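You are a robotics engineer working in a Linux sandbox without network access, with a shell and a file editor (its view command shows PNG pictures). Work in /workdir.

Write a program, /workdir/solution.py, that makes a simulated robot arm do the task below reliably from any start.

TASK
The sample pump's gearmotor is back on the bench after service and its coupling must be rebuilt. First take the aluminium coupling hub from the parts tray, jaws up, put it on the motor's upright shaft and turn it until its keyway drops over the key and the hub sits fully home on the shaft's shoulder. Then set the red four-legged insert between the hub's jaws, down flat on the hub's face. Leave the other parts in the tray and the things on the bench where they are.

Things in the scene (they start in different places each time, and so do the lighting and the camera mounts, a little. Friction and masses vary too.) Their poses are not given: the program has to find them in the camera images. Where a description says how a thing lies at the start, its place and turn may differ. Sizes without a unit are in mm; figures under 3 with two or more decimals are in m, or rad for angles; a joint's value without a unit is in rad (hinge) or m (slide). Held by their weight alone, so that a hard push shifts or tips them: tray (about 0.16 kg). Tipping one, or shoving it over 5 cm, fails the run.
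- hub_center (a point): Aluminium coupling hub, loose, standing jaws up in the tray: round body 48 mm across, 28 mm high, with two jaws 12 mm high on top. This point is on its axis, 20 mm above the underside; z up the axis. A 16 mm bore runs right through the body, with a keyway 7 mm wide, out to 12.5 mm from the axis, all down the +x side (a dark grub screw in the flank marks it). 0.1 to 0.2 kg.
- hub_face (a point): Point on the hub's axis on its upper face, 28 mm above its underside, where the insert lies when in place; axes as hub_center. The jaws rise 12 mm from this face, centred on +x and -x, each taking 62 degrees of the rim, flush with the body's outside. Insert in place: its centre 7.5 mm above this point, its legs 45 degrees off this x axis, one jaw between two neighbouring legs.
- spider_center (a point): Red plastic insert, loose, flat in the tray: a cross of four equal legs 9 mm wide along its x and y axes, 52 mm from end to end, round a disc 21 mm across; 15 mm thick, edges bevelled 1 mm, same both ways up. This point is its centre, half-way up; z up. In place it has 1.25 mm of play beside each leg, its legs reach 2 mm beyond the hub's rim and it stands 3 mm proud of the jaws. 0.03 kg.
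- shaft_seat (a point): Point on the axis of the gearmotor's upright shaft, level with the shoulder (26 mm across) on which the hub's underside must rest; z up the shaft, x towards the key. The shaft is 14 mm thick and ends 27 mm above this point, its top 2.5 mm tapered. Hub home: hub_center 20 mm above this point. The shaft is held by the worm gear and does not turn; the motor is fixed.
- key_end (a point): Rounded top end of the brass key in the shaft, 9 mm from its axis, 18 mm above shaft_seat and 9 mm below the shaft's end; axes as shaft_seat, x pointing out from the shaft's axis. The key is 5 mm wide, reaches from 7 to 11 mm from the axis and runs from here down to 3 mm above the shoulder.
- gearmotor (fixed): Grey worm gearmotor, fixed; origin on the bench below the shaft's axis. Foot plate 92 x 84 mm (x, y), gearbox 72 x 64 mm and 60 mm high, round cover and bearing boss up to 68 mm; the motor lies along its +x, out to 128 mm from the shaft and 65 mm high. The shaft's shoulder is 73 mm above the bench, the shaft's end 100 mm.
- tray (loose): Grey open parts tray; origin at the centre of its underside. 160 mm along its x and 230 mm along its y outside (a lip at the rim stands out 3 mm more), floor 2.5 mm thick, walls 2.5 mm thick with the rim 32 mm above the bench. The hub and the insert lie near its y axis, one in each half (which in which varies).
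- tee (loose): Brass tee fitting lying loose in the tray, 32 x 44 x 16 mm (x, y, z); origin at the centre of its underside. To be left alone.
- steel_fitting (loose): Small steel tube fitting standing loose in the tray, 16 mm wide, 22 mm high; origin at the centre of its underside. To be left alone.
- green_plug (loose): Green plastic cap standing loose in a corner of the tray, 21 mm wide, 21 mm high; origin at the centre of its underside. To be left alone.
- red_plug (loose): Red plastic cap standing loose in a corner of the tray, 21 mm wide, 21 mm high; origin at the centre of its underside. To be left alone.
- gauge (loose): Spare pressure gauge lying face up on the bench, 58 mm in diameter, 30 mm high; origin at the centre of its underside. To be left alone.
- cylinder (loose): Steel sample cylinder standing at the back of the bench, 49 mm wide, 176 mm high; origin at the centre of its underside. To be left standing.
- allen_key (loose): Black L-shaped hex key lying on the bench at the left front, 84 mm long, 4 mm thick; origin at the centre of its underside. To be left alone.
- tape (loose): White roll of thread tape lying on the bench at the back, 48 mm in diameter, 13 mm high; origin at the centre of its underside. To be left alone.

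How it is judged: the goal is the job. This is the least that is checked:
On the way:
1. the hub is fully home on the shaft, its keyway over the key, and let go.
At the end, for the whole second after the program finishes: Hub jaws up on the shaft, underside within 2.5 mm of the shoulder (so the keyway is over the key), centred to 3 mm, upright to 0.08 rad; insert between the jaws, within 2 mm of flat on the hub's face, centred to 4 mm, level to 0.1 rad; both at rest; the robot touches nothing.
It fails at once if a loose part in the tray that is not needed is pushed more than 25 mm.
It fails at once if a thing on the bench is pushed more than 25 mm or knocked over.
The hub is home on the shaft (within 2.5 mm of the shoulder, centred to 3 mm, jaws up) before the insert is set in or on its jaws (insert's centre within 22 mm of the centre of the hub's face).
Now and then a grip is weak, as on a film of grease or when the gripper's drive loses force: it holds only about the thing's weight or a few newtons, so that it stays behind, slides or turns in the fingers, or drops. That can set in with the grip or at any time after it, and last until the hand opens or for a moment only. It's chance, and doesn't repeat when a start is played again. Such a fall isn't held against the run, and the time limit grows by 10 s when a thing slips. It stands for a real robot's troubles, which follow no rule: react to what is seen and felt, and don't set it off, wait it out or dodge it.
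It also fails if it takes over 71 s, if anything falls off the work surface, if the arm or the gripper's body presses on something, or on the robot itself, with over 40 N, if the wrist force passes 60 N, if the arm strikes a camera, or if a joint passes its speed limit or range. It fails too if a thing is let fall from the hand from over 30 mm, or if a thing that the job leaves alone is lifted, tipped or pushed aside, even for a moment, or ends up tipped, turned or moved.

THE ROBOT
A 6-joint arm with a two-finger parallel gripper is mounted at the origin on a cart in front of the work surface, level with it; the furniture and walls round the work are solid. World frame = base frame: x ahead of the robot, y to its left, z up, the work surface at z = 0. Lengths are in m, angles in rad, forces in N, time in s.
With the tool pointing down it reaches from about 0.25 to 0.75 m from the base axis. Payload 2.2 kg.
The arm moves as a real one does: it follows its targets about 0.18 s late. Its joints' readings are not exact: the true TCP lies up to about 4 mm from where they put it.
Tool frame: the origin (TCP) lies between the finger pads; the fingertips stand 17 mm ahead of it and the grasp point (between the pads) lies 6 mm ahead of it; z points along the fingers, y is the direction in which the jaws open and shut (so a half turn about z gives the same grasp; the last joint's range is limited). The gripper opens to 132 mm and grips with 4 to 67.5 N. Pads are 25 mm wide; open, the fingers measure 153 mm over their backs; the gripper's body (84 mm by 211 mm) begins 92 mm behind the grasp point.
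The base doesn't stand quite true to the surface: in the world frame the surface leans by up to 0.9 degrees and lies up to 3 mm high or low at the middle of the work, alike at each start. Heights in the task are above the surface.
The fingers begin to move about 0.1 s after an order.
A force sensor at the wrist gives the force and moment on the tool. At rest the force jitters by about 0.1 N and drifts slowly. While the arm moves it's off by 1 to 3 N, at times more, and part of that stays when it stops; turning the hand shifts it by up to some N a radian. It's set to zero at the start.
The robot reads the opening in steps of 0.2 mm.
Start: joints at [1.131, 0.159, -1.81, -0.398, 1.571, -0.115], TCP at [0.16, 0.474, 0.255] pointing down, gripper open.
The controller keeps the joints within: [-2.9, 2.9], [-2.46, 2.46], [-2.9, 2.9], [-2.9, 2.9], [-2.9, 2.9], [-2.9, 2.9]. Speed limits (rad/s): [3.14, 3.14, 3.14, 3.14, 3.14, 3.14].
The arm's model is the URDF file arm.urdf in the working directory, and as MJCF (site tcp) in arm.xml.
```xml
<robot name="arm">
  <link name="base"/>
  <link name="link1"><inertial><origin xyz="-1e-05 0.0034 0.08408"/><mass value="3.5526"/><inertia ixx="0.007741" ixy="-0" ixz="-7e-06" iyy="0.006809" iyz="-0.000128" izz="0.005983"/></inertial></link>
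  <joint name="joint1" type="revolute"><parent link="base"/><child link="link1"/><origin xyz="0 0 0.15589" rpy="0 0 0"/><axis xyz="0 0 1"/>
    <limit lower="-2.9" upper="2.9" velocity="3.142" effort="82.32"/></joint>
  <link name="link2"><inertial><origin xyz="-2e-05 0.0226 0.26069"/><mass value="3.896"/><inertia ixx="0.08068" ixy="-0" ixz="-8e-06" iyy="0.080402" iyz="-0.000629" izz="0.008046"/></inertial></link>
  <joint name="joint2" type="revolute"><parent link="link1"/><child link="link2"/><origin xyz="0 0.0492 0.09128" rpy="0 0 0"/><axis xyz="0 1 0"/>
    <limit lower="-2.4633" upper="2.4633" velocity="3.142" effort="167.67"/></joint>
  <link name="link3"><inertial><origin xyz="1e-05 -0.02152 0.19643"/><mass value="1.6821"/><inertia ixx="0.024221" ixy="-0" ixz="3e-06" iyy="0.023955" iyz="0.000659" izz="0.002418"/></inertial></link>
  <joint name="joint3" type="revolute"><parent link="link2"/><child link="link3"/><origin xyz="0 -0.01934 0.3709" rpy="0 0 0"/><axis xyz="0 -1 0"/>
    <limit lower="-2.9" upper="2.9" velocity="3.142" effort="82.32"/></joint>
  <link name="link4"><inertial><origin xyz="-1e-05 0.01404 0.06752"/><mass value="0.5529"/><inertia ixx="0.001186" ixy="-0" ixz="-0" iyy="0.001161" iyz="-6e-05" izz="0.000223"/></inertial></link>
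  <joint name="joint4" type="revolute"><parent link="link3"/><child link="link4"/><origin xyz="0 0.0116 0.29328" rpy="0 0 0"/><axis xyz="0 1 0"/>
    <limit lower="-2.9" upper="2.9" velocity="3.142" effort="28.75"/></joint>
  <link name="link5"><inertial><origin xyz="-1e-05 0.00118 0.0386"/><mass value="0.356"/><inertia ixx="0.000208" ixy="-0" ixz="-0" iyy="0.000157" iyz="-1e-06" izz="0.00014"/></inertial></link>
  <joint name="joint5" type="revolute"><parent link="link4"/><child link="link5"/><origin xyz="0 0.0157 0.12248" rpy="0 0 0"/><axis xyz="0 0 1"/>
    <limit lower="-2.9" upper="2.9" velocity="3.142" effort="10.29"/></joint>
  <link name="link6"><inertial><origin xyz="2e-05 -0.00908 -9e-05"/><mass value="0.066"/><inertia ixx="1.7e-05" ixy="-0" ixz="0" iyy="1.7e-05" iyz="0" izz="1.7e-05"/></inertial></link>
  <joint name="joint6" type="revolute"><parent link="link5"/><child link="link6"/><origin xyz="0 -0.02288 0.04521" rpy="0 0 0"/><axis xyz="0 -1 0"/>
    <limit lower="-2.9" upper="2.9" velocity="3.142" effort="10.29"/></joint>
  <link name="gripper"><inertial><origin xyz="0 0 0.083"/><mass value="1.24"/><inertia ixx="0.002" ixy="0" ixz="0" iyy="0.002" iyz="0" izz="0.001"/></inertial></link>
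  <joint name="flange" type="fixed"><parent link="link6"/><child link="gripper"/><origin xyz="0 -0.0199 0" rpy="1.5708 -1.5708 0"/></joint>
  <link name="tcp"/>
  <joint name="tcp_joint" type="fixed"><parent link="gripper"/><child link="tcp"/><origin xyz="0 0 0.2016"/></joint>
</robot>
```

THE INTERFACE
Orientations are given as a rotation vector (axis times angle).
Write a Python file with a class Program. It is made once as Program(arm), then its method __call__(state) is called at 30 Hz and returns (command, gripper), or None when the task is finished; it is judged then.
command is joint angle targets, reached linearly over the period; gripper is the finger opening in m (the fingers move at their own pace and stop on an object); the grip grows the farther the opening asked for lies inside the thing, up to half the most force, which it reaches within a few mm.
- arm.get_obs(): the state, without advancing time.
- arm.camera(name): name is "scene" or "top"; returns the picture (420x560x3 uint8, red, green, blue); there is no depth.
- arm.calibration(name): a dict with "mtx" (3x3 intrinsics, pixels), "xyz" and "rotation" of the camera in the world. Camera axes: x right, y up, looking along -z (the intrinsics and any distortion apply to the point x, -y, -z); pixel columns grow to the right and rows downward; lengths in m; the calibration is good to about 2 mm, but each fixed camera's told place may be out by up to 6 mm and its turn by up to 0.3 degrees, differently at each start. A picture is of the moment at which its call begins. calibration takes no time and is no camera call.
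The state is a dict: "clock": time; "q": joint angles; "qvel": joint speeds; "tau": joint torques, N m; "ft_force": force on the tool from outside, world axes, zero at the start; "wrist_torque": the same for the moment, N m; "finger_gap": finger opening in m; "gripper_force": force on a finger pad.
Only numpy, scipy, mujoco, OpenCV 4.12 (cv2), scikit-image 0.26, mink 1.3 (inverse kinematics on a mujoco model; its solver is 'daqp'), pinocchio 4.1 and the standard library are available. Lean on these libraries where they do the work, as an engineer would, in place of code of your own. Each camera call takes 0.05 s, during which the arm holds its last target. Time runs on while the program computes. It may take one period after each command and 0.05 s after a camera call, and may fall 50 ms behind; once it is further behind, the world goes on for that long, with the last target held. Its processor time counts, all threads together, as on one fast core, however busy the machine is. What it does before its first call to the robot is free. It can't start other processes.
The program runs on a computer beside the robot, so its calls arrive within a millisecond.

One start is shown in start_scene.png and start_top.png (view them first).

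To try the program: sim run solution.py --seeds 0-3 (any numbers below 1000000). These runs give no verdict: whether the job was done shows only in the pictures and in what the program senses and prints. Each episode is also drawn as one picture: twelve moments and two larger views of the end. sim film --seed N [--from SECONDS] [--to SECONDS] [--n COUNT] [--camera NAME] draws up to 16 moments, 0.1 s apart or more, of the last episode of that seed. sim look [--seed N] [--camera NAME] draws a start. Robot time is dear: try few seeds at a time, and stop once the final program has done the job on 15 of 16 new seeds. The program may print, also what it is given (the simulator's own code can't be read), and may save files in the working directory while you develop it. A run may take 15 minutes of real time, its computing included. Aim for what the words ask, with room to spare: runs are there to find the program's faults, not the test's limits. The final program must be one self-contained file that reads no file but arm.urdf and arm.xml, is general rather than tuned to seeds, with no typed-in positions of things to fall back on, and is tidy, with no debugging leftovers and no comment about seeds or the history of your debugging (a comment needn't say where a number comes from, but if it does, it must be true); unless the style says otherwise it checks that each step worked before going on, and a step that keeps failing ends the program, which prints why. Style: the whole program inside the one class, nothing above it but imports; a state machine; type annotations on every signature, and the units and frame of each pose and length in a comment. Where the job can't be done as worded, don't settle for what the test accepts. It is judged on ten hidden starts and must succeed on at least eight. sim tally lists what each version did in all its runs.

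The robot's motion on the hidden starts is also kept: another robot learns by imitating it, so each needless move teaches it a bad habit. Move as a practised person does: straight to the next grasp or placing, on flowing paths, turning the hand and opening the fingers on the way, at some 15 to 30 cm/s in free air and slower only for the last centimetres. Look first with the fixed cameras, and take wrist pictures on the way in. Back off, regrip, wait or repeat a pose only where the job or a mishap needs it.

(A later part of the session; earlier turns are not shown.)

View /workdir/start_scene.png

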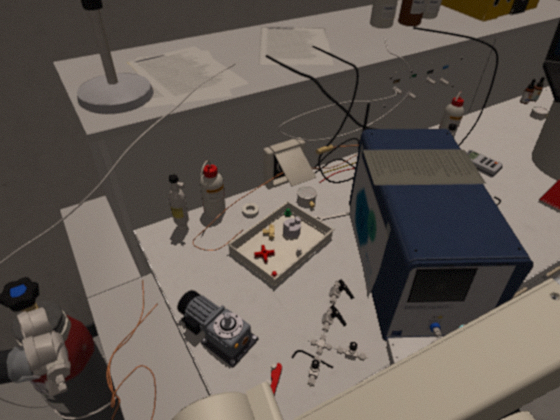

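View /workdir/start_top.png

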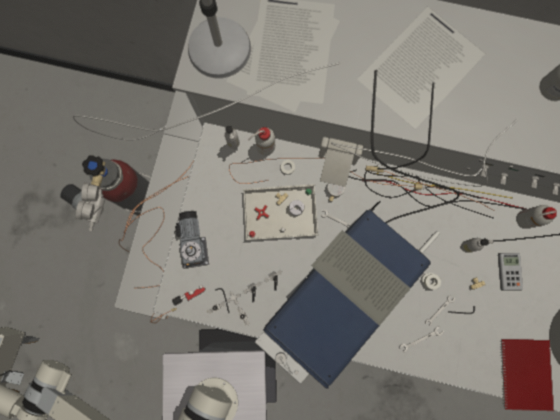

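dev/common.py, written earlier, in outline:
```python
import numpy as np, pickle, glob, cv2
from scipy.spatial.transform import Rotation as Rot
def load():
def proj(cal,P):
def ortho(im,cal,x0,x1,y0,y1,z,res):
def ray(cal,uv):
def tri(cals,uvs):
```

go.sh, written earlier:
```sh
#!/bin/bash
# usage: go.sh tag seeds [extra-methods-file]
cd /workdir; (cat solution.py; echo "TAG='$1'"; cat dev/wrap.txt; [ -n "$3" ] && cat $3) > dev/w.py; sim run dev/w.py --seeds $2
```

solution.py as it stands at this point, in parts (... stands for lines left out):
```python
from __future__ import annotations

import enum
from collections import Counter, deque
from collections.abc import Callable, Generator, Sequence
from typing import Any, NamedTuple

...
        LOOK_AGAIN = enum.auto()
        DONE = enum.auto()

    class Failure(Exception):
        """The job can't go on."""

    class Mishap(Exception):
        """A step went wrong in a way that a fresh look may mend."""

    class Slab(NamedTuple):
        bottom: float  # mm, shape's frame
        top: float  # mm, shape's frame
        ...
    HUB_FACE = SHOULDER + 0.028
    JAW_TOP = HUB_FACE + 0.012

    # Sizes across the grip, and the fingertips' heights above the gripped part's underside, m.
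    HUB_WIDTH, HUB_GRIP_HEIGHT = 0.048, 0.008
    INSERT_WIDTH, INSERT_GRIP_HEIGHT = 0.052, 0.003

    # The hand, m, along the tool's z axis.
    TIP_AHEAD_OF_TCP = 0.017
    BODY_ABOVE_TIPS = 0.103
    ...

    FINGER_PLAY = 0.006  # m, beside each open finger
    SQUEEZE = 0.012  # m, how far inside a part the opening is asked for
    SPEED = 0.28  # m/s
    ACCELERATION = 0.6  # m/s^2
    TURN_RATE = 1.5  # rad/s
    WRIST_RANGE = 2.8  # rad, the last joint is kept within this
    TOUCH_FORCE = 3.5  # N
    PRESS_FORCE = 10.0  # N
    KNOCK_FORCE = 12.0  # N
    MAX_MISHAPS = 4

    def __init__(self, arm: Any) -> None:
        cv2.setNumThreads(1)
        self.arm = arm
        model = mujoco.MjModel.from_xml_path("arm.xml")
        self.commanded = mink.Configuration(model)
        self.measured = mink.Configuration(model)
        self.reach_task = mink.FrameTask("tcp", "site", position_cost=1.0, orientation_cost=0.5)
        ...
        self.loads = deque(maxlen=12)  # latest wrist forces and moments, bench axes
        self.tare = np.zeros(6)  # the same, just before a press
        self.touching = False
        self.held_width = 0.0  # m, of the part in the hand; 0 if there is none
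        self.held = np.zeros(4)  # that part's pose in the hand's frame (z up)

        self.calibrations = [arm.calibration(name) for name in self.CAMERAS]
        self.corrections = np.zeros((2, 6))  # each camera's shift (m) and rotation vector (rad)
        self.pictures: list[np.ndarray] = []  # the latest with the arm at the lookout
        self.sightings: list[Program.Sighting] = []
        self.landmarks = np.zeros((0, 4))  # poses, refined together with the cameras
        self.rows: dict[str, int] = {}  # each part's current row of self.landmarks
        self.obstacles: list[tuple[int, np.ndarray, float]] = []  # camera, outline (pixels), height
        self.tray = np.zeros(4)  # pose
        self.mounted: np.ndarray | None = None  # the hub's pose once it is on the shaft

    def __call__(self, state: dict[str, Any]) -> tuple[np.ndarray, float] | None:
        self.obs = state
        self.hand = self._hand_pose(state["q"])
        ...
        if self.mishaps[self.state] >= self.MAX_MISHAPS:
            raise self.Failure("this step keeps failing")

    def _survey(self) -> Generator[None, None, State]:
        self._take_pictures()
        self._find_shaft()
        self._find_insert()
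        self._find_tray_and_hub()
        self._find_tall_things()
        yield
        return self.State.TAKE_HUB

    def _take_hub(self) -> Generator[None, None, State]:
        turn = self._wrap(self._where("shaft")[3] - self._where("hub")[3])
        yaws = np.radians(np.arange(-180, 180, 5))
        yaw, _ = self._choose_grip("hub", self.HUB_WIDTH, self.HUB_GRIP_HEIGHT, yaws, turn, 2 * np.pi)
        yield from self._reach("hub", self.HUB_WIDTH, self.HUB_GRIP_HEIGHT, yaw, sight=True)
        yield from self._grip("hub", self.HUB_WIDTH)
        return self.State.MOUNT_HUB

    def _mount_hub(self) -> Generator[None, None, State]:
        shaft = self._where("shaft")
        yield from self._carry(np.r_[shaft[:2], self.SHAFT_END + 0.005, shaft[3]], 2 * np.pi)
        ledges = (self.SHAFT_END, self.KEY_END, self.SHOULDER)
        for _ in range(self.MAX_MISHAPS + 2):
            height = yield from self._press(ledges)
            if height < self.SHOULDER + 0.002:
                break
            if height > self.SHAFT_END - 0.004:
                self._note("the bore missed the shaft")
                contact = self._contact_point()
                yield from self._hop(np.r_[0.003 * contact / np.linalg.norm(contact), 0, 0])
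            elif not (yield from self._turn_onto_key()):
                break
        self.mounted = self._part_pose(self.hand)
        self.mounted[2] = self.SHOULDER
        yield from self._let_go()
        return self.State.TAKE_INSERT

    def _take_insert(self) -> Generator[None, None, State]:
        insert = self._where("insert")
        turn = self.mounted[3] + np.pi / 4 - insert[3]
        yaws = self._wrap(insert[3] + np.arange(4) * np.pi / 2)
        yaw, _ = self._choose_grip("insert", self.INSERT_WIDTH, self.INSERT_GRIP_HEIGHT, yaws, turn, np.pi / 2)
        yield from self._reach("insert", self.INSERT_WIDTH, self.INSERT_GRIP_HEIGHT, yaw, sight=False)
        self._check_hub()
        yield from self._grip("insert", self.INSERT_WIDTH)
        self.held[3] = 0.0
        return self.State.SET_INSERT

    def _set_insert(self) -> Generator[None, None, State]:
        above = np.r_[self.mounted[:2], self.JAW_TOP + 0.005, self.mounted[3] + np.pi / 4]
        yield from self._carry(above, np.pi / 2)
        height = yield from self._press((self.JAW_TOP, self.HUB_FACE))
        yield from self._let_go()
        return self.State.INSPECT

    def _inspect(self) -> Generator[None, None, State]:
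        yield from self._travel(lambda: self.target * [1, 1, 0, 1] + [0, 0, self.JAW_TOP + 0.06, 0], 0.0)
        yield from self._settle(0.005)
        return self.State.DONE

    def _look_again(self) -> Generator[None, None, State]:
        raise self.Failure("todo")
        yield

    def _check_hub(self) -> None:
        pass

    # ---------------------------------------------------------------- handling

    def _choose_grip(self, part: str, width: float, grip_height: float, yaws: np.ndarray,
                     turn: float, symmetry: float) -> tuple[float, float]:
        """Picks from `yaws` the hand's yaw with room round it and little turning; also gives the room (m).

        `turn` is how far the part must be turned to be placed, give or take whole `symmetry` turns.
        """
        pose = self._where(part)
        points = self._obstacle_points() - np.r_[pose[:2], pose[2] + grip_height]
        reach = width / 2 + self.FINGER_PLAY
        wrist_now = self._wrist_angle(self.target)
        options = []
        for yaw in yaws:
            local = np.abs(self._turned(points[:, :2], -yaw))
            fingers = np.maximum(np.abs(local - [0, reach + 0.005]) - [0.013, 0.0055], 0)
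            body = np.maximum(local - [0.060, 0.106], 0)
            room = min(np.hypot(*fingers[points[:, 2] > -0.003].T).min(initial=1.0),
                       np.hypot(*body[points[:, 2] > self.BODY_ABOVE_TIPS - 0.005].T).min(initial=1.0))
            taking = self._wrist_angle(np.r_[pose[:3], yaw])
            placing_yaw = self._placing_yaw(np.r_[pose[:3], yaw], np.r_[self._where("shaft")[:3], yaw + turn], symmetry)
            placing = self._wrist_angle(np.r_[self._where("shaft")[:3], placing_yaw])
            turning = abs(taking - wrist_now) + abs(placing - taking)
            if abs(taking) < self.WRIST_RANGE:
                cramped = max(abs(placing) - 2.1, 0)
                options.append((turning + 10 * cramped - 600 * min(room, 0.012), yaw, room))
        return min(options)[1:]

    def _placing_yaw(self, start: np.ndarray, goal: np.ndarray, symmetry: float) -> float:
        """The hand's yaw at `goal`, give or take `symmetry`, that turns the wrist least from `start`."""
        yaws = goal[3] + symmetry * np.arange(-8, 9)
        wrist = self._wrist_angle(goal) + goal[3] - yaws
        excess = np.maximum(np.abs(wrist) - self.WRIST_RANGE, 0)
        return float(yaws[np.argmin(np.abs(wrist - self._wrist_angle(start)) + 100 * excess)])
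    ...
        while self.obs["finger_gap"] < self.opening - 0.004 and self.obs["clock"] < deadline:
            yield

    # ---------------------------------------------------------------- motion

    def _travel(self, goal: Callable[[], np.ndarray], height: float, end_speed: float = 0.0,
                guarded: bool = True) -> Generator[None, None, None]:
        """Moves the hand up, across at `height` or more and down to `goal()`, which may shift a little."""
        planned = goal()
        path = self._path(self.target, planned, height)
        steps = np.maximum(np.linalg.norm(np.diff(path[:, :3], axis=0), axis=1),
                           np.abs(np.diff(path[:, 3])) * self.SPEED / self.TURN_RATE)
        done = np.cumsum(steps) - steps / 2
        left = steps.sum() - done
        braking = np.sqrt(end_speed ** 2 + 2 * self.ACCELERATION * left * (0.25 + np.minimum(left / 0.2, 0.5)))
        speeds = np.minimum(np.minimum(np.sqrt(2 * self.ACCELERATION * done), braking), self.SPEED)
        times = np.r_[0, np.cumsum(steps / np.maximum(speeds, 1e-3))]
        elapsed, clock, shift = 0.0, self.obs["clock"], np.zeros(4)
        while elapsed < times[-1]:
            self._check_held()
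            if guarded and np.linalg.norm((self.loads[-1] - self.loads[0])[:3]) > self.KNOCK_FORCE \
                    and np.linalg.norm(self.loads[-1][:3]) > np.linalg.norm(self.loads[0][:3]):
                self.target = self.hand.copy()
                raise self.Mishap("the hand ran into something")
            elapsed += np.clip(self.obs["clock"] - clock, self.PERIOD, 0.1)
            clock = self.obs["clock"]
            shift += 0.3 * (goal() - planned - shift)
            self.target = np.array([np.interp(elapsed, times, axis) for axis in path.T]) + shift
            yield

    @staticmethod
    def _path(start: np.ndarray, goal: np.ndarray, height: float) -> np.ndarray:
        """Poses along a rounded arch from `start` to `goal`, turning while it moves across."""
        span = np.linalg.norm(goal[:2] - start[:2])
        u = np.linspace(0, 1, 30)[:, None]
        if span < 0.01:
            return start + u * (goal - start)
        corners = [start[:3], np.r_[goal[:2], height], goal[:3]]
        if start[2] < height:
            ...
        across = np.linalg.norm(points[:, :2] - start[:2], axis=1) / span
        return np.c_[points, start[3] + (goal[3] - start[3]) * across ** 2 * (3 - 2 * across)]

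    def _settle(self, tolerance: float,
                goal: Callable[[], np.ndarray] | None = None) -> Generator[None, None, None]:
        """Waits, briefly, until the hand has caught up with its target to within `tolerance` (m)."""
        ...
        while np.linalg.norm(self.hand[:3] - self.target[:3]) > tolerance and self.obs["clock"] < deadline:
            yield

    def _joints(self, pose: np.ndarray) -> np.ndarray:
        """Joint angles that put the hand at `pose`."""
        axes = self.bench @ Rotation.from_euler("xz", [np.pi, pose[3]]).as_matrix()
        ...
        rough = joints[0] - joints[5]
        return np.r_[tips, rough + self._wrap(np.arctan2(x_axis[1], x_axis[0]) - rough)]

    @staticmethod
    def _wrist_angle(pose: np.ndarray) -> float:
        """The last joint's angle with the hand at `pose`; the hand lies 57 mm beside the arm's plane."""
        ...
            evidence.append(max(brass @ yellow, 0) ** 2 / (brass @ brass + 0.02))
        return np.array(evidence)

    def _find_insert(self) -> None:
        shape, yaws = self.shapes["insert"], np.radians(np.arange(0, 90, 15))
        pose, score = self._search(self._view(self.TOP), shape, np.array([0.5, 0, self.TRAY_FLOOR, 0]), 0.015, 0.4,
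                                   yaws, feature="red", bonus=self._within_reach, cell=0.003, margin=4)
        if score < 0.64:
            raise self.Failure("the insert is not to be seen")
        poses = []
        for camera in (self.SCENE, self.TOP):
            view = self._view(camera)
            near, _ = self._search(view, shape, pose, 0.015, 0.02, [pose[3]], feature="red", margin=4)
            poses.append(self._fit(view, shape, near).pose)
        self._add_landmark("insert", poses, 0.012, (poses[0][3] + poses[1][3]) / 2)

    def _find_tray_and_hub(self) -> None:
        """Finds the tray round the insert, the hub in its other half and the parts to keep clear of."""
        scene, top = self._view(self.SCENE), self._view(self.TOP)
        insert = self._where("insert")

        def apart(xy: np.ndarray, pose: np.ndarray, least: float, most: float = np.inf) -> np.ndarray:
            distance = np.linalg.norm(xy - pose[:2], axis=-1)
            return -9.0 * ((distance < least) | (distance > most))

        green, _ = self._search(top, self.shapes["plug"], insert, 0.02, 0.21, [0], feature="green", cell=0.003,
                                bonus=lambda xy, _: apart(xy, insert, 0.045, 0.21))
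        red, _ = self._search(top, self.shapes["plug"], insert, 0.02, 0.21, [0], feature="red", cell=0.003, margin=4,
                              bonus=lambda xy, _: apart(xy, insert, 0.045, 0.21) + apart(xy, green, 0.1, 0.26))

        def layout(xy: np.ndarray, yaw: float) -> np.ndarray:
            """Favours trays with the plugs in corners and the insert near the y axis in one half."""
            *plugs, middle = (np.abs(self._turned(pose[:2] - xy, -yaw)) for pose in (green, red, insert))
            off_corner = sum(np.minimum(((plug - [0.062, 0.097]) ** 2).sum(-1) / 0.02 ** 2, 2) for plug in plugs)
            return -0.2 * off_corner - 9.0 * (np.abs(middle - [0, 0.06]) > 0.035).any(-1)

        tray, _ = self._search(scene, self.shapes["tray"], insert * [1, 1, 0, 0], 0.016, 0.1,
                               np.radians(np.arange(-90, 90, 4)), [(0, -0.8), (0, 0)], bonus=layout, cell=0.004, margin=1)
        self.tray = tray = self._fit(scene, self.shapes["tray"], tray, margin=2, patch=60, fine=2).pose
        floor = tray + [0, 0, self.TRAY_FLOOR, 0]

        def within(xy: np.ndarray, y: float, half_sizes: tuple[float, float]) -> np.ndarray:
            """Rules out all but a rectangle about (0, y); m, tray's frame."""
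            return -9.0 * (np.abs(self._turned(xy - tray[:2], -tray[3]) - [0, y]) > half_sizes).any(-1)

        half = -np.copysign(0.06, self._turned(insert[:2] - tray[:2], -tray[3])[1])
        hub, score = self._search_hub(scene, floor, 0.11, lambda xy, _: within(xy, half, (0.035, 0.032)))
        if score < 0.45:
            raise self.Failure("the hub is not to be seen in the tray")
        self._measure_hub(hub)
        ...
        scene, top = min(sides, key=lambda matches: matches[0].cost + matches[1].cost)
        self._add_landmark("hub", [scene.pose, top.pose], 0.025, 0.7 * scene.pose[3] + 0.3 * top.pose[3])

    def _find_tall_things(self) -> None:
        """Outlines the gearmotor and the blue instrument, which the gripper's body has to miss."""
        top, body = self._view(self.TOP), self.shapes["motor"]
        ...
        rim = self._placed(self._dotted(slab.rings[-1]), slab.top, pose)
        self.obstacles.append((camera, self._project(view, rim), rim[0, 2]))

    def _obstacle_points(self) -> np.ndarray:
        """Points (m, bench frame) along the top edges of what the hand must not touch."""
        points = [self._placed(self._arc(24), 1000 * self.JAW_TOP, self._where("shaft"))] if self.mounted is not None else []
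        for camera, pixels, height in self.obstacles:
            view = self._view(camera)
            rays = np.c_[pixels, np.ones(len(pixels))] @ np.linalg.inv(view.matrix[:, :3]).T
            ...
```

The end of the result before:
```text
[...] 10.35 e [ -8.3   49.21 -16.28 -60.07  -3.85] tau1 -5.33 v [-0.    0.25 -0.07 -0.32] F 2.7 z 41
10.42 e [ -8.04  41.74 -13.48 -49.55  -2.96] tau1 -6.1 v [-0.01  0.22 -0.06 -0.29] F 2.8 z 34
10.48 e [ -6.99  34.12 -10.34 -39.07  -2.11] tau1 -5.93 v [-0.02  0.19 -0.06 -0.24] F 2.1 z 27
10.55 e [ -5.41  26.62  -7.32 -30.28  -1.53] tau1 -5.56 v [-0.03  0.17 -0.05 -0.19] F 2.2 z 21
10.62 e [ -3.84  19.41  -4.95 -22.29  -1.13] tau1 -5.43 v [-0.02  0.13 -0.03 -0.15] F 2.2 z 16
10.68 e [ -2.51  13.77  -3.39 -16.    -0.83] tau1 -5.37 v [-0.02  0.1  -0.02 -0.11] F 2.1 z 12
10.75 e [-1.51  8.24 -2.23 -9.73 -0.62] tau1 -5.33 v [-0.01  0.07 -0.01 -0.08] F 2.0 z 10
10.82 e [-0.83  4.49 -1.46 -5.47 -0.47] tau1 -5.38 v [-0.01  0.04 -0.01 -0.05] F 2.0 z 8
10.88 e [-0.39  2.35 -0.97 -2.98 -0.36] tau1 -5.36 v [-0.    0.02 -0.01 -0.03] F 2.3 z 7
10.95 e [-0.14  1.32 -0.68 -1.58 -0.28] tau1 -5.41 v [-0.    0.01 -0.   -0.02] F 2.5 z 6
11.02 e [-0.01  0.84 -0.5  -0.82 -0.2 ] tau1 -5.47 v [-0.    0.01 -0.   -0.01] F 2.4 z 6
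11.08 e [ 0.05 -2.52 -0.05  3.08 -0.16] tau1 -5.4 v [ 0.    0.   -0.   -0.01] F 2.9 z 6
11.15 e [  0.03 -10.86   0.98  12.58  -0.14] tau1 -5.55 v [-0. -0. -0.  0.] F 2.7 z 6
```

```bash
cd /workdir; python - <<'E'
s=open('solution.py').read()
def rep(a,b):
    global s
    assert s.count(a)==1,(s.count(a),a); s=s.replace(a,b)
def between(a,b,new):
    global s
    i=s.index(a); j=s.index(b,i); s=s[:i]+new+s[j:]

between('    def _survey(self)','    # ---------------------------------------------------------------- handling','''    def _survey(self) -> Generator[None, None, State]:
        self._take_pictures()
        self.first_picture = self.pictures[self.SCENE]
        self._find_shaft()
        self._find_insert()
        self._find_tray_and_hub()
        self._find_tall_things()
        yield
        return self.State.TAKE_HUB

    def _take_hub(self) -> Generator[None, None, State]:
        turn = self._where("shaft")[3] - self._where("hub")[3]
        yaw = self._choose_grip(self.HUB, np.radians(np.arange(-180, 180, 5)), turn)
        yield from self._reach(self.HUB, yaw, sightings=[0.36, 0.25, 0.14, 0.07])
        yield from self._grip(self.HUB)
        return self.State.MOUNT_HUB

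    def _mount_hub(self) -> Generator[None, None, State]:
        shaft = self._where("shaft")
        yield from self._carry(np.r_[shaft[:2], self.SHAFT_END + 0.005, shaft[3]])
        while (height := (yield from self._press((self.SHAFT_END, self.KEY_END, self.SHOULDER)))) > self.KEY_END - 0.006:
            if not self._firm():
                self._note("the hub slides in the fingers")
                yield from self._regrip()
            elif height > self.SHAFT_END - 0.004:
                self._note("the bore missed the shaft")
                towards = self._contact_point()
                yield from self._hop(self._part_pose(self.hand) + np.r_[0.003 * towards / np.hypot(*towards), 0, 0])
            else:
                self._note("the keyway missed the key")
                side = np.copysign(0.55, self._load_on_part()[5])
                half_turn = np.copysign(np.pi + 0.55, self._wrist_angle(self.hand))
                if (yield from self._turn_pressed((side, -side, half_turn))) is self.Turned.HELD:
                    break
        self.hub_is_home = self._firm() and abs(height - self.SHOULDER) < 0.0015
        self.mounted = self._part_pose(self.hand) * [1, 1, 0, 1] + [0, 0, self.SHOULDER, 0]
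        yield from self._let_go()
        return self.State.TAKE_INSERT

    def _take_insert(self) -> Generator[None, None, State]:
        insert = self._where("insert")
        yaws = self._wrap(insert[3] + np.arange(4) * np.pi / 2)
        yaw = self._choose_grip(self.INSERT, yaws, self.mounted[3] + np.pi / 4 - insert[3])
        yield from self._reach(self.INSERT, yaw, sightings=[])
        if insert[2] < self.SHOULDER:
            self._check_hub()
        yield from self._grip(self.INSERT)
        self.held[3] = self._wrap(4 * self.held[3]) / 4 * 0.0
        return self.State.SET_INSERT

    def _set_insert(self) -> Generator[None, None, State]:
        yield from self._carry(np.r_[self.mounted[:2], self.JAW_TOP + 0.005, self.mounted[3] + np.pi / 4])
        centre = self._part_pose(self.target)
        shifts = itertools.cycle(0.0025 * np.array([(1, 0), (-1, 0), (0, 1), (0, -1)]))
        while (yield from self._press((self.JAW_TOP, self.HUB_FACE))) > self.JAW_TOP - 0.004:
            self._note("the insert rests on the jaws")
            if not self._firm():
                yield from self._regrip()
                continue
            outcome = yield from self._turn_pressed((0.25, -0.25))
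            if outcome is self.Turned.HELD:
                break
            if outcome is self.Turned.FREE:
                yield from self._hop(np.r_[centre[:2] + next(shifts), self.JAW_TOP, centre[3]])
        yield from self._let_go()
        return self.State.INSPECT

    def _inspect(self) -> Generator[None, None, State]:
        clear = np.r_[self.target[:2], self.JAW_TOP + 0.1, self.target[3]]
        yield from self._travel(lambda: clear, clear[2], gently=False)
        yield from self._settle(0.01)
        view = self._view(self.SCENE, self.arm.camera("scene").astype(np.float32))
        seat = self.mounted + [0, 0, self.HUB_FACE - self.SHOULDER, np.pi / 4]
        pose, score = self._search_insert(view, seat, 0.015, [seat[3]], cell=0.001)
        if score < 0.6 or np.linalg.norm(pose[:2] - seat[:2]) > 0.0032:
            raise self.Mishap("the insert is not seen to lie in the jaws")
        return self.State.DONE

    def _look_again(self) -> Generator[None, None, State]:
        """After a mishap: clears the cameras' view, finds the parts anew and picks up the job."""
        if self.holding:
            yield from self._hop(self._part_pose(self.hand) + [0, 0, 0.01, 0])
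            return self.State.MOUNT_HUB if self.holding is self.HUB else self.State.SET_INSERT
        lost_at = self.hand.copy()
        self.target = self.hand.copy()
        yield from self._travel(lambda: self.lookout, self.JAW_TOP + 0.06, gently=False)
        yield from self._settle(0.01)
        self._take_pictures()
        if not self.hub_is_home:
            self._find_hub_again(lost_at)
        self._find_insert_again(lost_at)
        if not self.hub_is_home:
            return self.State.TAKE_HUB
        offset = self._where("insert")[:3] - np.r_[self.mounted[:2], self.HUB_FACE]
        seated = np.hypot(*offset[:2]) < 0.0035 and offset[2] < 0.002
        return self.State.DONE if seated else self.State.TAKE_INSERT

'''.replace("self._wrap(4 * self.held[3]) / 4 * 0.0","0.0  # the pads square the insert's legs to the hand"))

between('    def _choose_grip(','    # ---------------------------------------------------------------- motion','''    def _choose_grip(self, part: Part, yaws: np.ndarray, turn: float) -> float:
        """Picks from `yaws` the hand's yaw with room round it and little turning of the wrist.

        `turn` is how far the part has to be turned between here and its place on the shaft.
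        """
        pose, shaft = self._where(part.name), self._where("shaft")
        points = self._obstacle_points(part) - np.r_[pose[:2], pose[2] + part.grip_height]
        finger = np.array([0, part.width / 2 + self.FINGER_PLAY + 0.005])  # its middle, hand's frame
        options = []
        for yaw in yaws:
            local = np.abs(self._turned(points[:, :2], -yaw))
            from_fingers = np.hypot(*np.maximum(np.abs(local - finger) - [0.013, 0.0055], 0).T)
            from_body = np.hypot(*np.maximum(local - [0.060, 0.106], 0).T)
            room = min(from_fingers[points[:, 2] > -0.003].min(initial=1.0),
                       from_body[points[:, 2] > self.BODY_ABOVE_TIPS - 0.005].min(initial=1.0))
            grip = np.r_[pose[:3], yaw]
            place = np.r_[shaft[:3], self._placing_yaw(grip, np.r_[shaft[:3], yaw + turn], part.symmetry)]
            now, taking, placing = (self._wrist_angle(hand) for hand in (self.target, grip, place))
            if abs(taking) < self.WRIST_RANGE:
                turning = abs(taking - now) + abs(placing - taking) + 10 * max(abs(placing) - 2.1, 0)
                options.append((turning - 600 * min(room, 0.012), yaw))
        return min(options)[1]

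    def _placing_yaw(self, start: np.ndarray, goal: np.ndarray, symmetry: float) -> float:
        """The hand's yaw at `goal`, give or take `symmetry`, that turns the wrist least from `start`."""
        yaws = goal[3] + symmetry * np.arange(-8, 9)
        wrist = self._wrist_angle(goal) + goal[3] - yaws
        excess = np.maximum(np.abs(wrist) - self.WRIST_RANGE, 0)
        return float(yaws[np.argmin(np.abs(wrist - self._wrist_angle(start)) + 100 * excess)])

    def _reach(self, part: Part, yaw: float, sightings: list[float]) -> Generator[None, None, None]:
        """Brings the open fingers down round a part, sighting them at the distances (m) listed from it."""
        def goal() -> np.ndarray:
            return np.r_[self._where(part.name)[:3], yaw] + [0, 0, part.grip_height, 0]

        for _ in self._travel(goal, max(self.JAW_TOP + 0.025, goal()[2] + 0.06)):
            if self.hand[2] > self.JAW_TOP + 0.005:
                self.opening = part.width + 2 * self.FINGER_PLAY
            if sightings and np.linalg.norm(self.hand[:3] - goal()[:3]) < sightings[0]:
                sightings.pop(0)
                self._sight_fingers()
            yield
        self.target = goal()
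        yield from self._settle(0.004)

    def _grip(self, part: Part) -> Generator[None, None, None]:
        """Closes on a part where it was seen, and notes how it sits in the hand."""
        yield from self._close(part)
        pose = self._where(part.name)
        along_pads = self._turned(pose[:2] - self.hand[:2], -self.hand[3])[0]
        self.held = np.r_[along_pads, 0, pose[2:] - self.hand[2:]]

    def _regrip(self) -> Generator[None, None, None]:
        """Takes a fresh grip on the held part, which rests on something."""
        part, self.holding = self.holding, None
        self.target = self.hand.copy()
        yield from self._open(part.width + 0.005)
        yield from self._close(part)

    def _close(self, part: Part) -> Generator[None, None, None]:
        """Closes the fingers, and again if the grip is weak; checks that the part is between them."""
        while True:
            deadline = self.obs["clock"] + 0.8
            while not self._firm() and self.obs["clock"] < deadline:
                self.opening = max(self.opening - 0.08 * self.PERIOD, part.width - self.SQUEEZE)
                yield
            self.opening = part.width - self.SQUEEZE
            if abs(self.obs["finger_gap"] - part.width) > 0.003:
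                yield from self._open(part.width + 2 * self.FINGER_PLAY)
                raise self.Mishap(f"the fingers did not close on the {part.name}")
            if self._firm():
                self.holding = part
                return
            self._note("the grip is weak")
            yield from self._open(part.width + 0.005)

    def _let_go(self) -> Generator[None, None, None]:
        part, self.holding = self.holding, None
        self.target = self.hand.copy()
        yield from self._open(part.width + 0.02)

    def _open(self, gap: float) -> Generator[None, None, None]:
        """Opens the fingers to `gap` (m) and waits until the pads are free."""
        self.opening = gap
        deadline = self.obs["clock"] + 1.0
        while self.obs["clock"] < deadline and (self.obs["gripper_force"] > 0.1 or self.obs["finger_gap"] < gap - 0.012):
            yield

    def _firm(self) -> bool:
        return self.obs["gripper_force"] > self.FIRM_GRIP

    def _check_held(self) -> None:
        if self.holding and self.obs["finger_gap"] < self.holding.width - 0.005:
            part, self.holding = self.holding, None
            raise self.Mishap(f"the {part.name} slipped out of the fingers")

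    def _carry(self, pose: np.ndarray) -> Generator[None, None, None]:
        """Takes the held part to `pose`, give or take its symmetry, and arrives sinking slowly."""
        goal = self._hand_for(pose)
        yaw = self._placing_yaw(self.target, goal, self.holding.symmetry)
        goal = self._hand_for(pose + [0, 0, 0, yaw - goal[3]])
        yield from self._travel(lambda: goal, goal[2] + 0.04, end_speed=self.PRESS_SPEED)
        self._zero_load()

    def _hop(self, pose: np.ndarray) -> Generator[None, None, None]:
        """Lifts the held part off what it touches, to 8 mm above `pose`."""
        goal = self._hand_for(pose + [0, 0, 0.008, 0])
        yield from self._travel(lambda: goal, goal[2], guarded=False)
        yield from self._settle(0.001)
        self._zero_load()

    def _zero_load(self) -> None:
        self.tare = np.mean(list(self.loads)[-4:], axis=0)
        self.touching = False

    def _press(self, ledges: Sequence[float]) -> Generator[None, None, float]:
        """Lowers the held part until it comes to rest and gives its height.

        It goes slowly where it may land: at the `ledges`, heights from the top one down to its seat.
        """
        stalled = deque(maxlen=10)  # the latest heights under load
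        while True:
            height, aim = self._part_pose(self.hand)[2], self._part_pose(self.target)[2]
            if height > ledges[0] + 0.001 and abs(self.loads[-1][2] - self.tare[2]) < 1.5:
                self.tare += 0.3 * (self.loads[-1] - self.tare)
            slow = any(-0.002 < aim - ledge < 0.004 for ledge in ledges) or aim < ledges[-1] or not self._firm()
            push = self._give_way(self.PRESS_SPEED * (1 if slow or self.touching else 2))
            stalled.append(height)
            if push < (0.6 * self.PRESS_FORCE if self._firm() else 0.7 * self.TOUCH_FORCE):
                stalled.clear()
            long_enough = len(stalled) >= (3 if height < ledges[-1] + 0.001 else stalled.maxlen)
            if long_enough and (stalled[0] - height < 0.0004 or not self._firm()) or height < ledges[-1] - 0.002:
                return height
            yield

    def _give_way(self, speed: float) -> float:
        """One period of sinking at up to `speed` (m/s), yielding to the load; gives the upward force."""
        self._check_held()
        force = (self.loads[-1] - self.tare)[:3]
        if force[2] > self.TOUCH_FORCE and not self.touching:
            self.target[2] = max(self.target[2], self.hand[2] - 0.001)  # the arm lags: drop the lead
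        self.touching = force[2] > (0.5 if self.touching else 1.0) * self.TOUCH_FORCE
        self.target[2] -= speed * np.clip(1 - force[2] / self.PRESS_FORCE, -1, 1) * self.PERIOD
        side = np.hypot(*force[:2])
        if side > 1.5:
            self.target[:2] += force[:2] / side * min(0.001 * (side - 1.5), 0.008) * self.PERIOD
        return force[2]

    def _turn_pressed(self, turns: Sequence[float]) -> Generator[None, None, Turned]:
        """Turns the held part about its axis, pressing lightly, to each of `turns` from its present yaw."""
        start, wrist = self._part_pose(self.hand), self._wrist_angle(self.hand)
        for turn in np.clip(turns, wrist - self.WRIST_RANGE, wrist + self.WRIST_RANGE):
            while abs(left := start[3] + turn - self._part_pose(self.target)[3]) > 1e-6:
                self._turn_target(np.clip(left, -0.4 * self.PERIOD, 0.4 * self.PERIOD))
                self._give_way(self.PRESS_SPEED)
                dropped = self._part_pose(self.hand)[2] < start[2] - 0.0025
                if dropped or abs(self._load_on_part()[5]) > self.HOLDING_MOMENT:
                    self._turn_target(self.hand[3] - self.target[3])
                    return self.Turned.DROPPED if dropped else self.Turned.HELD
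                yield
        return self.Turned.FREE

    def _turn_target(self, turn: float) -> None:
        self.target = self._hand_for(self._part_pose(self.target) + [0, 0, 0, turn])

    def _load_on_part(self) -> np.ndarray:
        """The force, and its moment about the centre of the held part's underside, averaged briefly."""
        load = np.mean(list(self.loads)[-6:], axis=0) - self.tare
        lever = self._part_pose(self.hand)[:3] - self.hand[:3] - [0, 0, self.SENSOR_ABOVE_TIPS]
        return np.r_[load[:3], load[3:] - np.cross(lever, load[:3])]

    def _contact_point(self) -> np.ndarray:
        """Where the held part rests on something: x and y from its axis, m, bench axes."""
        load = self._load_on_part()
        return np.array([-load[4], load[3]]) / load[2]

''')

between('    def _travel(','    @staticmethod\n    def _path(','''    def _travel(self, goal: Callable[[], np.ndarray], height: float, end_speed: float = 0.0,
                gently: bool = True, guarded: bool = True) -> Generator[None, None, None]:
        """Moves the hand up, across at `height` or more and down to `goal()`, which may shift a little.

        `gently` slows the last 4 cm: only then does the servo work off the error that friction leaves.
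        `guarded` stops at a knock, which is a mishap unless it is the held part landing early.
        """
        planned = goal()
        path = self._path(self.target, planned, height)
        steps = np.maximum(np.linalg.norm(np.diff(path[:, :3], axis=0), axis=1),
                           np.abs(np.diff(path[:, 3])) * self.SPEED / self.TURN_RATE)
        done = np.cumsum(steps) - steps / 2
        left = steps.sum() - done
        limits = [self.SPEED ** 2 + 0 * done, 2 * self.ACCELERATION * done, end_speed ** 2 + 2 * self.ACCELERATION * left]
        if gently:
            braking = 2 * self.ACCELERATION * np.maximum(left - 0.04, 0)
            limits.append(np.minimum(end_speed ** 2 + 0.3 * left, self.APPROACH_SPEED ** 2) + braking)
        times = np.r_[0, np.cumsum(steps / np.sqrt(np.min(limits, axis=0) + 1e-9))]
        elapsed, clock, shift = 0.0, self.obs["clock"], np.zeros(4)
        while elapsed < times[-1]:
            self._check_held()
            force, before = self.loads[-1][:3], self.loads[0][:3]
            if guarded and np.linalg.norm(force - before) > self.KNOCK_FORCE and force @ force > before @ before:
                self.target = self.hand.copy()
                raise self.Mishap("the hand ran into something")
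            elapsed += np.clip(self.obs["clock"] - clock, self.PERIOD, 0.1)
            clock = self.obs["clock"]
            shift += 0.3 * (goal() - planned - shift)
            self.target = np.array([np.interp(elapsed, times, axis) for axis in path.T]) + shift
            yield

'''.replace('''`guarded` stops at a knock, which is a mishap unless it is the held part landing early.''','`guarded` stops the hand at a knock.'))
between('    def _settle(','    def _joints(','''    def _settle(self, tolerance: float) -> Generator[None, None, None]:
        """Waits, briefly, until the hand has caught up with its target to within `tolerance` (m)."""
        deadline = self.obs["clock"] + 0.7
        while np.linalg.norm(self.hand[:3] - self.target[:3]) > tolerance and self.obs["clock"] < deadline:
            yield

''')
between('    def _find_insert(self)','    def _find_tray_and_hub','''    def _find_insert(self) -> None:
        pose, score = self._search_insert(self._view(self.TOP), np.array([0.5, 0, self.TRAY_FLOOR, 0]), 0.4,
                                          bonus=self._within_reach)
        if score < 0.62:
            raise self.Failure("the insert is not to be seen")
        poses = []
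        for view in (self._view(self.SCENE), self._view(self.TOP)):
            near, _ = self._search_insert(view, pose, 0.02, [pose[3]], cell=0.002)
            poses.append(self._fit(view, self.shapes["insert"], near).pose)
        self._add_landmark("insert", poses, 0.012, (poses[0][3] + poses[1][3]) / 2)

    def _search_insert(self, view: View, around: np.ndarray, radius: float,
                       yaws: Sequence[float] = np.radians(range(0, 90, 15)), cell: float = 0.003,
                       bonus: Callable[[np.ndarray, float], np.ndarray] | None = None) -> tuple[np.ndarray, float]:
        """The insert's rough pose within `radius` (m) of the pose `around`, and its score."""
        return self._search(view, self.shapes["insert"], around, 0.015, radius, yaws, feature="red",
                            bonus=bonus, cell=cell, margin=round(0.01 / cell))

    def _find_insert_again(self, lost_at: np.ndarray) -> None:
        """Finds the insert, at any height, where it was or under the hand's pose `lost_at`."""
        scene, top = self._view(self.SCENE), self._view(self.TOP)
        places = ((self._where("insert"), 0.02), (lost_at * [1, 1, 0, 1], 0.13))
        pose, score = max((self._search_insert(top, *place) for place in places), key=lambda found: found[1])
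        if score < 0.58:
            raise self.Failure("the insert is not to be seen lying flat")
        pose = self._fit(top, self.shapes["insert"], pose).pose
        face, ray = pose[:3] + [0, 0, 0.015], pose[:3] + [0, 0, 0.015] - top.eye
        along_ray = [np.r_[(face + ray * (z - pose[2]) / ray[2])[:2], z, pose[3]] for z in np.arange(0, 0.125, 0.012)]
        near, _ = max((self._search_insert(scene, guess, 0.008, [pose[3]], cell=0.002) for guess in along_ray),
                      key=lambda found: found[1])
        other = self._fit(scene, self.shapes["insert"], near).pose
        crossing = np.linalg.lstsq(np.c_[ray, scene.eye - other[:3] - [0, 0, 0.015]], scene.eye - top.eye)[0]
        centre = top.eye + crossing[0] * ray - [0, 0, 0.015]
        if centre[2] < 0.005:
            centre[2] = self._floor_at(centre[:2])
        self.rows["insert"] = len(self.landmarks)
        self.landmarks = np.vstack([self.landmarks, np.r_[centre, (pose[3] + other[3]) / 2]])
        self.sightings.append(self.Sighting(self.TOP, self._project(top, face), 0.15, centre + [0, 0, 0.015],
                                            self.rows["insert"]))

    def _floor_at(self, xy: np.ndarray) -> float:
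        """The height of the tray's floor or of the bench, whichever is at `xy` (m, bench frame)."""
        return self.TRAY_FLOOR * (np.abs(self._turned(xy - self.tray[:2], -self.tray[3])) < (0.08, 0.115)).all()

''')
rep('''    def _find_tall_things(self)''','''    def _hub_on_shaft(self, scene: View) -> tuple[np.ndarray, float]:
        """The hub's likeliest pose on the shaft, at any height, and its score."""
        axis = self._where("shaft")
        return max((self._search_hub(scene, axis + [0, 0, z, 0], 0.003) for z in np.arange(self.SHOULDER, 0.105, 0.009)),
                   key=lambda found: found[1])

    def _check_hub(self) -> None:
        self.arm.camera("scene")

    def _find_hub_again(self, lost_at: np.ndarray) -> None:
        """Finds the hub on the shaft, where it was, or under the hand's pose `lost_at`."""
        scene = self._view(self.SCENE)
        raise self.Failure("todo")

    def _find_tall_things(self)''')
rep('''    def _obstacle_points(self) -> np.ndarray:
        """Points (m, bench frame) along the top edges of what the hand must not touch."""
        points = [self._placed(self._arc(24), 1000 * self.JAW_TOP, self._where("shaft"))] if self.mounted is not None else []
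''','''    def _obstacle_points(self, wanted: Part) -> np.ndarray:
        """Points (m, bench frame) along the top edges of what the hand must miss when it takes `wanted`."""
        other = self._placed(self._arc(26), 15, self._where("insert")) if wanted is self.HUB \\
            else self._placed(self._arc(24), 40, self.mounted)
        points = [other]
''')
rep('''    class Failure(Exception):''','''    class Turned(enum.Enum):
        """What came of turning a part under light pressure."""
        DROPPED = enum.auto()  # it sank into place
        HELD = enum.auto()  # it would not turn, so it is engaged already
        FREE = enum.auto()  # it turned all the way and stayed up

    class Failure(Exception):''')
rep('''    class Slab(NamedTuple):''','''    class Part(NamedTuple):
        name: str
        width: float  # m, across the grip
        grip_height: float  # m, of the fingertips above its underside
        symmetry: float  # rad, the least turn about its axis that leaves it the same

    class Slab(NamedTuple):''')
between('    # Sizes across the grip','    # The hand, m','''    HUB = Part("hub", 0.048, 0.008, 2 * np.pi)
    INSERT = Part("insert", 0.052, 0.003, np.pi / 2)

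''')
between('    SPEED = 0.28','    def __init__','''    SPEED = 0.28  # m/s
    APPROACH_SPEED = 0.06  # m/s
    PRESS_SPEED = 0.015  # m/s
    ACCELERATION = 0.6  # m/s^2
    TURN_RATE = 1.8  # rad/s
    WRIST_RANGE = 2.8  # rad, the last joint is kept within this
    FIRM_GRIP = 31.0  # N on a pad; a sound grip reads 33.7
    TOUCH_FORCE = 3.5  # N
    PRESS_FORCE = 10.0  # N
    KNOCK_FORCE = 10.0  # N
    HOLDING_MOMENT = 0.35  # N m
    MAX_MISHAPS = 6  # in any one state

''')
rep('''        self.held_width = 0.0  # m, of the part in the hand; 0 if there is none
        self.held = np.zeros(4)  # that part's pose in the hand's frame (z up)''','''        self.holding: Program.Part | None = None
        self.held = np.zeros(4)  # the held part's pose in the hand's frame (z up)''')
rep('''        self.sightings: list''','''        self.first_picture = np.zeros(0)  # the scene camera's, with the shaft bare
        self.sightings: list''')
rep('''once it is on the shaft
''','''once it is on the shaft
        self.hub_is_home = False
''')
rep('import enum\n','import enum\nimport itertools\n')
open('solution.py','w').write(s)
E
dev/go.sh b 8-11
```

```bash
cd /workdir; python - <<'E'
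import sys; sys.path[:0]=['dev']
from common import *
T=[]
for d in load():
    im=cv2.GaussianBlur(d['top'][0].astype(np.float32),(0,0),1)+4
    n=im/np.percentile(im[140:340,150:350].reshape(-1,3),70,axis=0); b=n[...,2]/np.maximum(n[...,0],n[...,1])
    print(b[300:330,300:330].mean().round(2),b[240:260,380:400].mean().round(2),end=' | ')
    m=cv2.morphologyEx((b>1.3).astype(np.uint8),cv2.MORPH_OPEN,np.ones((15,15),np.uint8)); o=d['top'][0].copy()
    cv2.polylines(o,[cv2.convexHull(cv2.findNonZero(m))],True,(255,255,0),2); T.append(cv2.resize(o,None,fx=.55,fy=.55,interpolation=cv2.INTER_AREA))
cv2.imwrite('/tmp/a.png',np.vstack([np.hstack(T[i:i+5]) for i in range(0,20,5)])[...,::-1])
E
```

View /tmp/a.png

```text
seed 8: ran (18.67 s, 0.6 s of it while the program computed)
  peaks (forces smoothed over 0.04 s; joint_speed as a share of its limit): {'wrist_N': 21.95, 'joint_speed': 0.48}
  printed:
    data/run_b_0.07222.pkl
      9.2 stall z=73.0 dxy=[ 1.  -0.2] dyaw=0.0 load=[-3.82  0.    8.19  0.08  0.08 -0.  ] e=-0.1
      16.1 stall z=101.2 dxy=[ 1.2 -0.2] dyaw=-45.0 load=[-2.33 -0.17  5.54  0.07  0.09  0.  ] e=0.4
    17.2 s: the hub is home and the insert lies in its jaws
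seed 9: stopped at 4.83 s: the arm or the gripper's body pressed on something with over 40 N (arm forearm on gas_analyser_c1) (4.83 s, 0.6 s of it while the program computed)
  peaks (forces smoothed over 0.04 s; joint_speed as a share of its limit): {'wrist_N': 1.5, 'joint_speed': 0.25}
  printed:
    data/run_b_0.08351.pkl
seed 10: stopped at 12.33 s: the arm or the gripper's body pressed on something with over 40 N (arm forearm on gas_analyser_c3) (12.33 s, 0.56 s of it while the program computed)
  peaks (forces smoothed over 0.04 s; joint_speed as a share of its limit): {'wrist_N': 13.88, 'joint_speed': 0.64}
  printed:
    data/run_b_0.07380.pkl
      9.9 stall z=76.0 dxy=[0.9 0.7] dyaw=0.1 load=[-5.33  1.24 10.64 -0.09  0.11  0.04] e=-0.0
seed 11: ran (19.79 s, 0.66 s of it while the program computed)
  peaks (forces smoothed over 0.04 s; joint_speed as a share of its limit): {'wrist_N': 14.91, 'joint_speed': 0.52}
  printed:
    data/run_b_0.07440.pkl
      10.0 stall z=73.1 dxy=[1.5 0. ] dyaw=0.0 load=[-0.95  0.21  4.41 -0.07 -0.05 -0.  ] e=-0.3
      17.3 stall z=101.1 dxy=[1.2 0.1] dyaw=135.0 load=[-1.31 -0.27  4.39  0.07  0.06  0.  ] e=0.0
    18.3 s: the hub is home and the insert lies in its jaws
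seed 8 drawn, picture: /workdir/pics/film_31_8.png
seed 9 drawn, picture: /workdir/pics/film_31_9.png
seed 10 drawn, picture: /workdir/pics/film_31_10.png
seed 11 drawn, picture: /workdir/pics/film_31_11.png
4 run
```

```text
1.31 1.3 | 1.32 1.3 | 1.32 1.29 | 1.31 1.29 | 1.4 1.39 | 1.5 1.49 | 1.31 1.24 | 1.41 1.41 | 1.57 1.56 | 1.42 1.41 | 1.29 1.28 | 1.32 1.3 | 1.38 1.36 | 1.31 1.24 | 1.33 1.31 | 1.31 1.27 | 1.43 1.42 | 1.34 1.28 | 1.31 1.3 | 1.39 1.39 |
```

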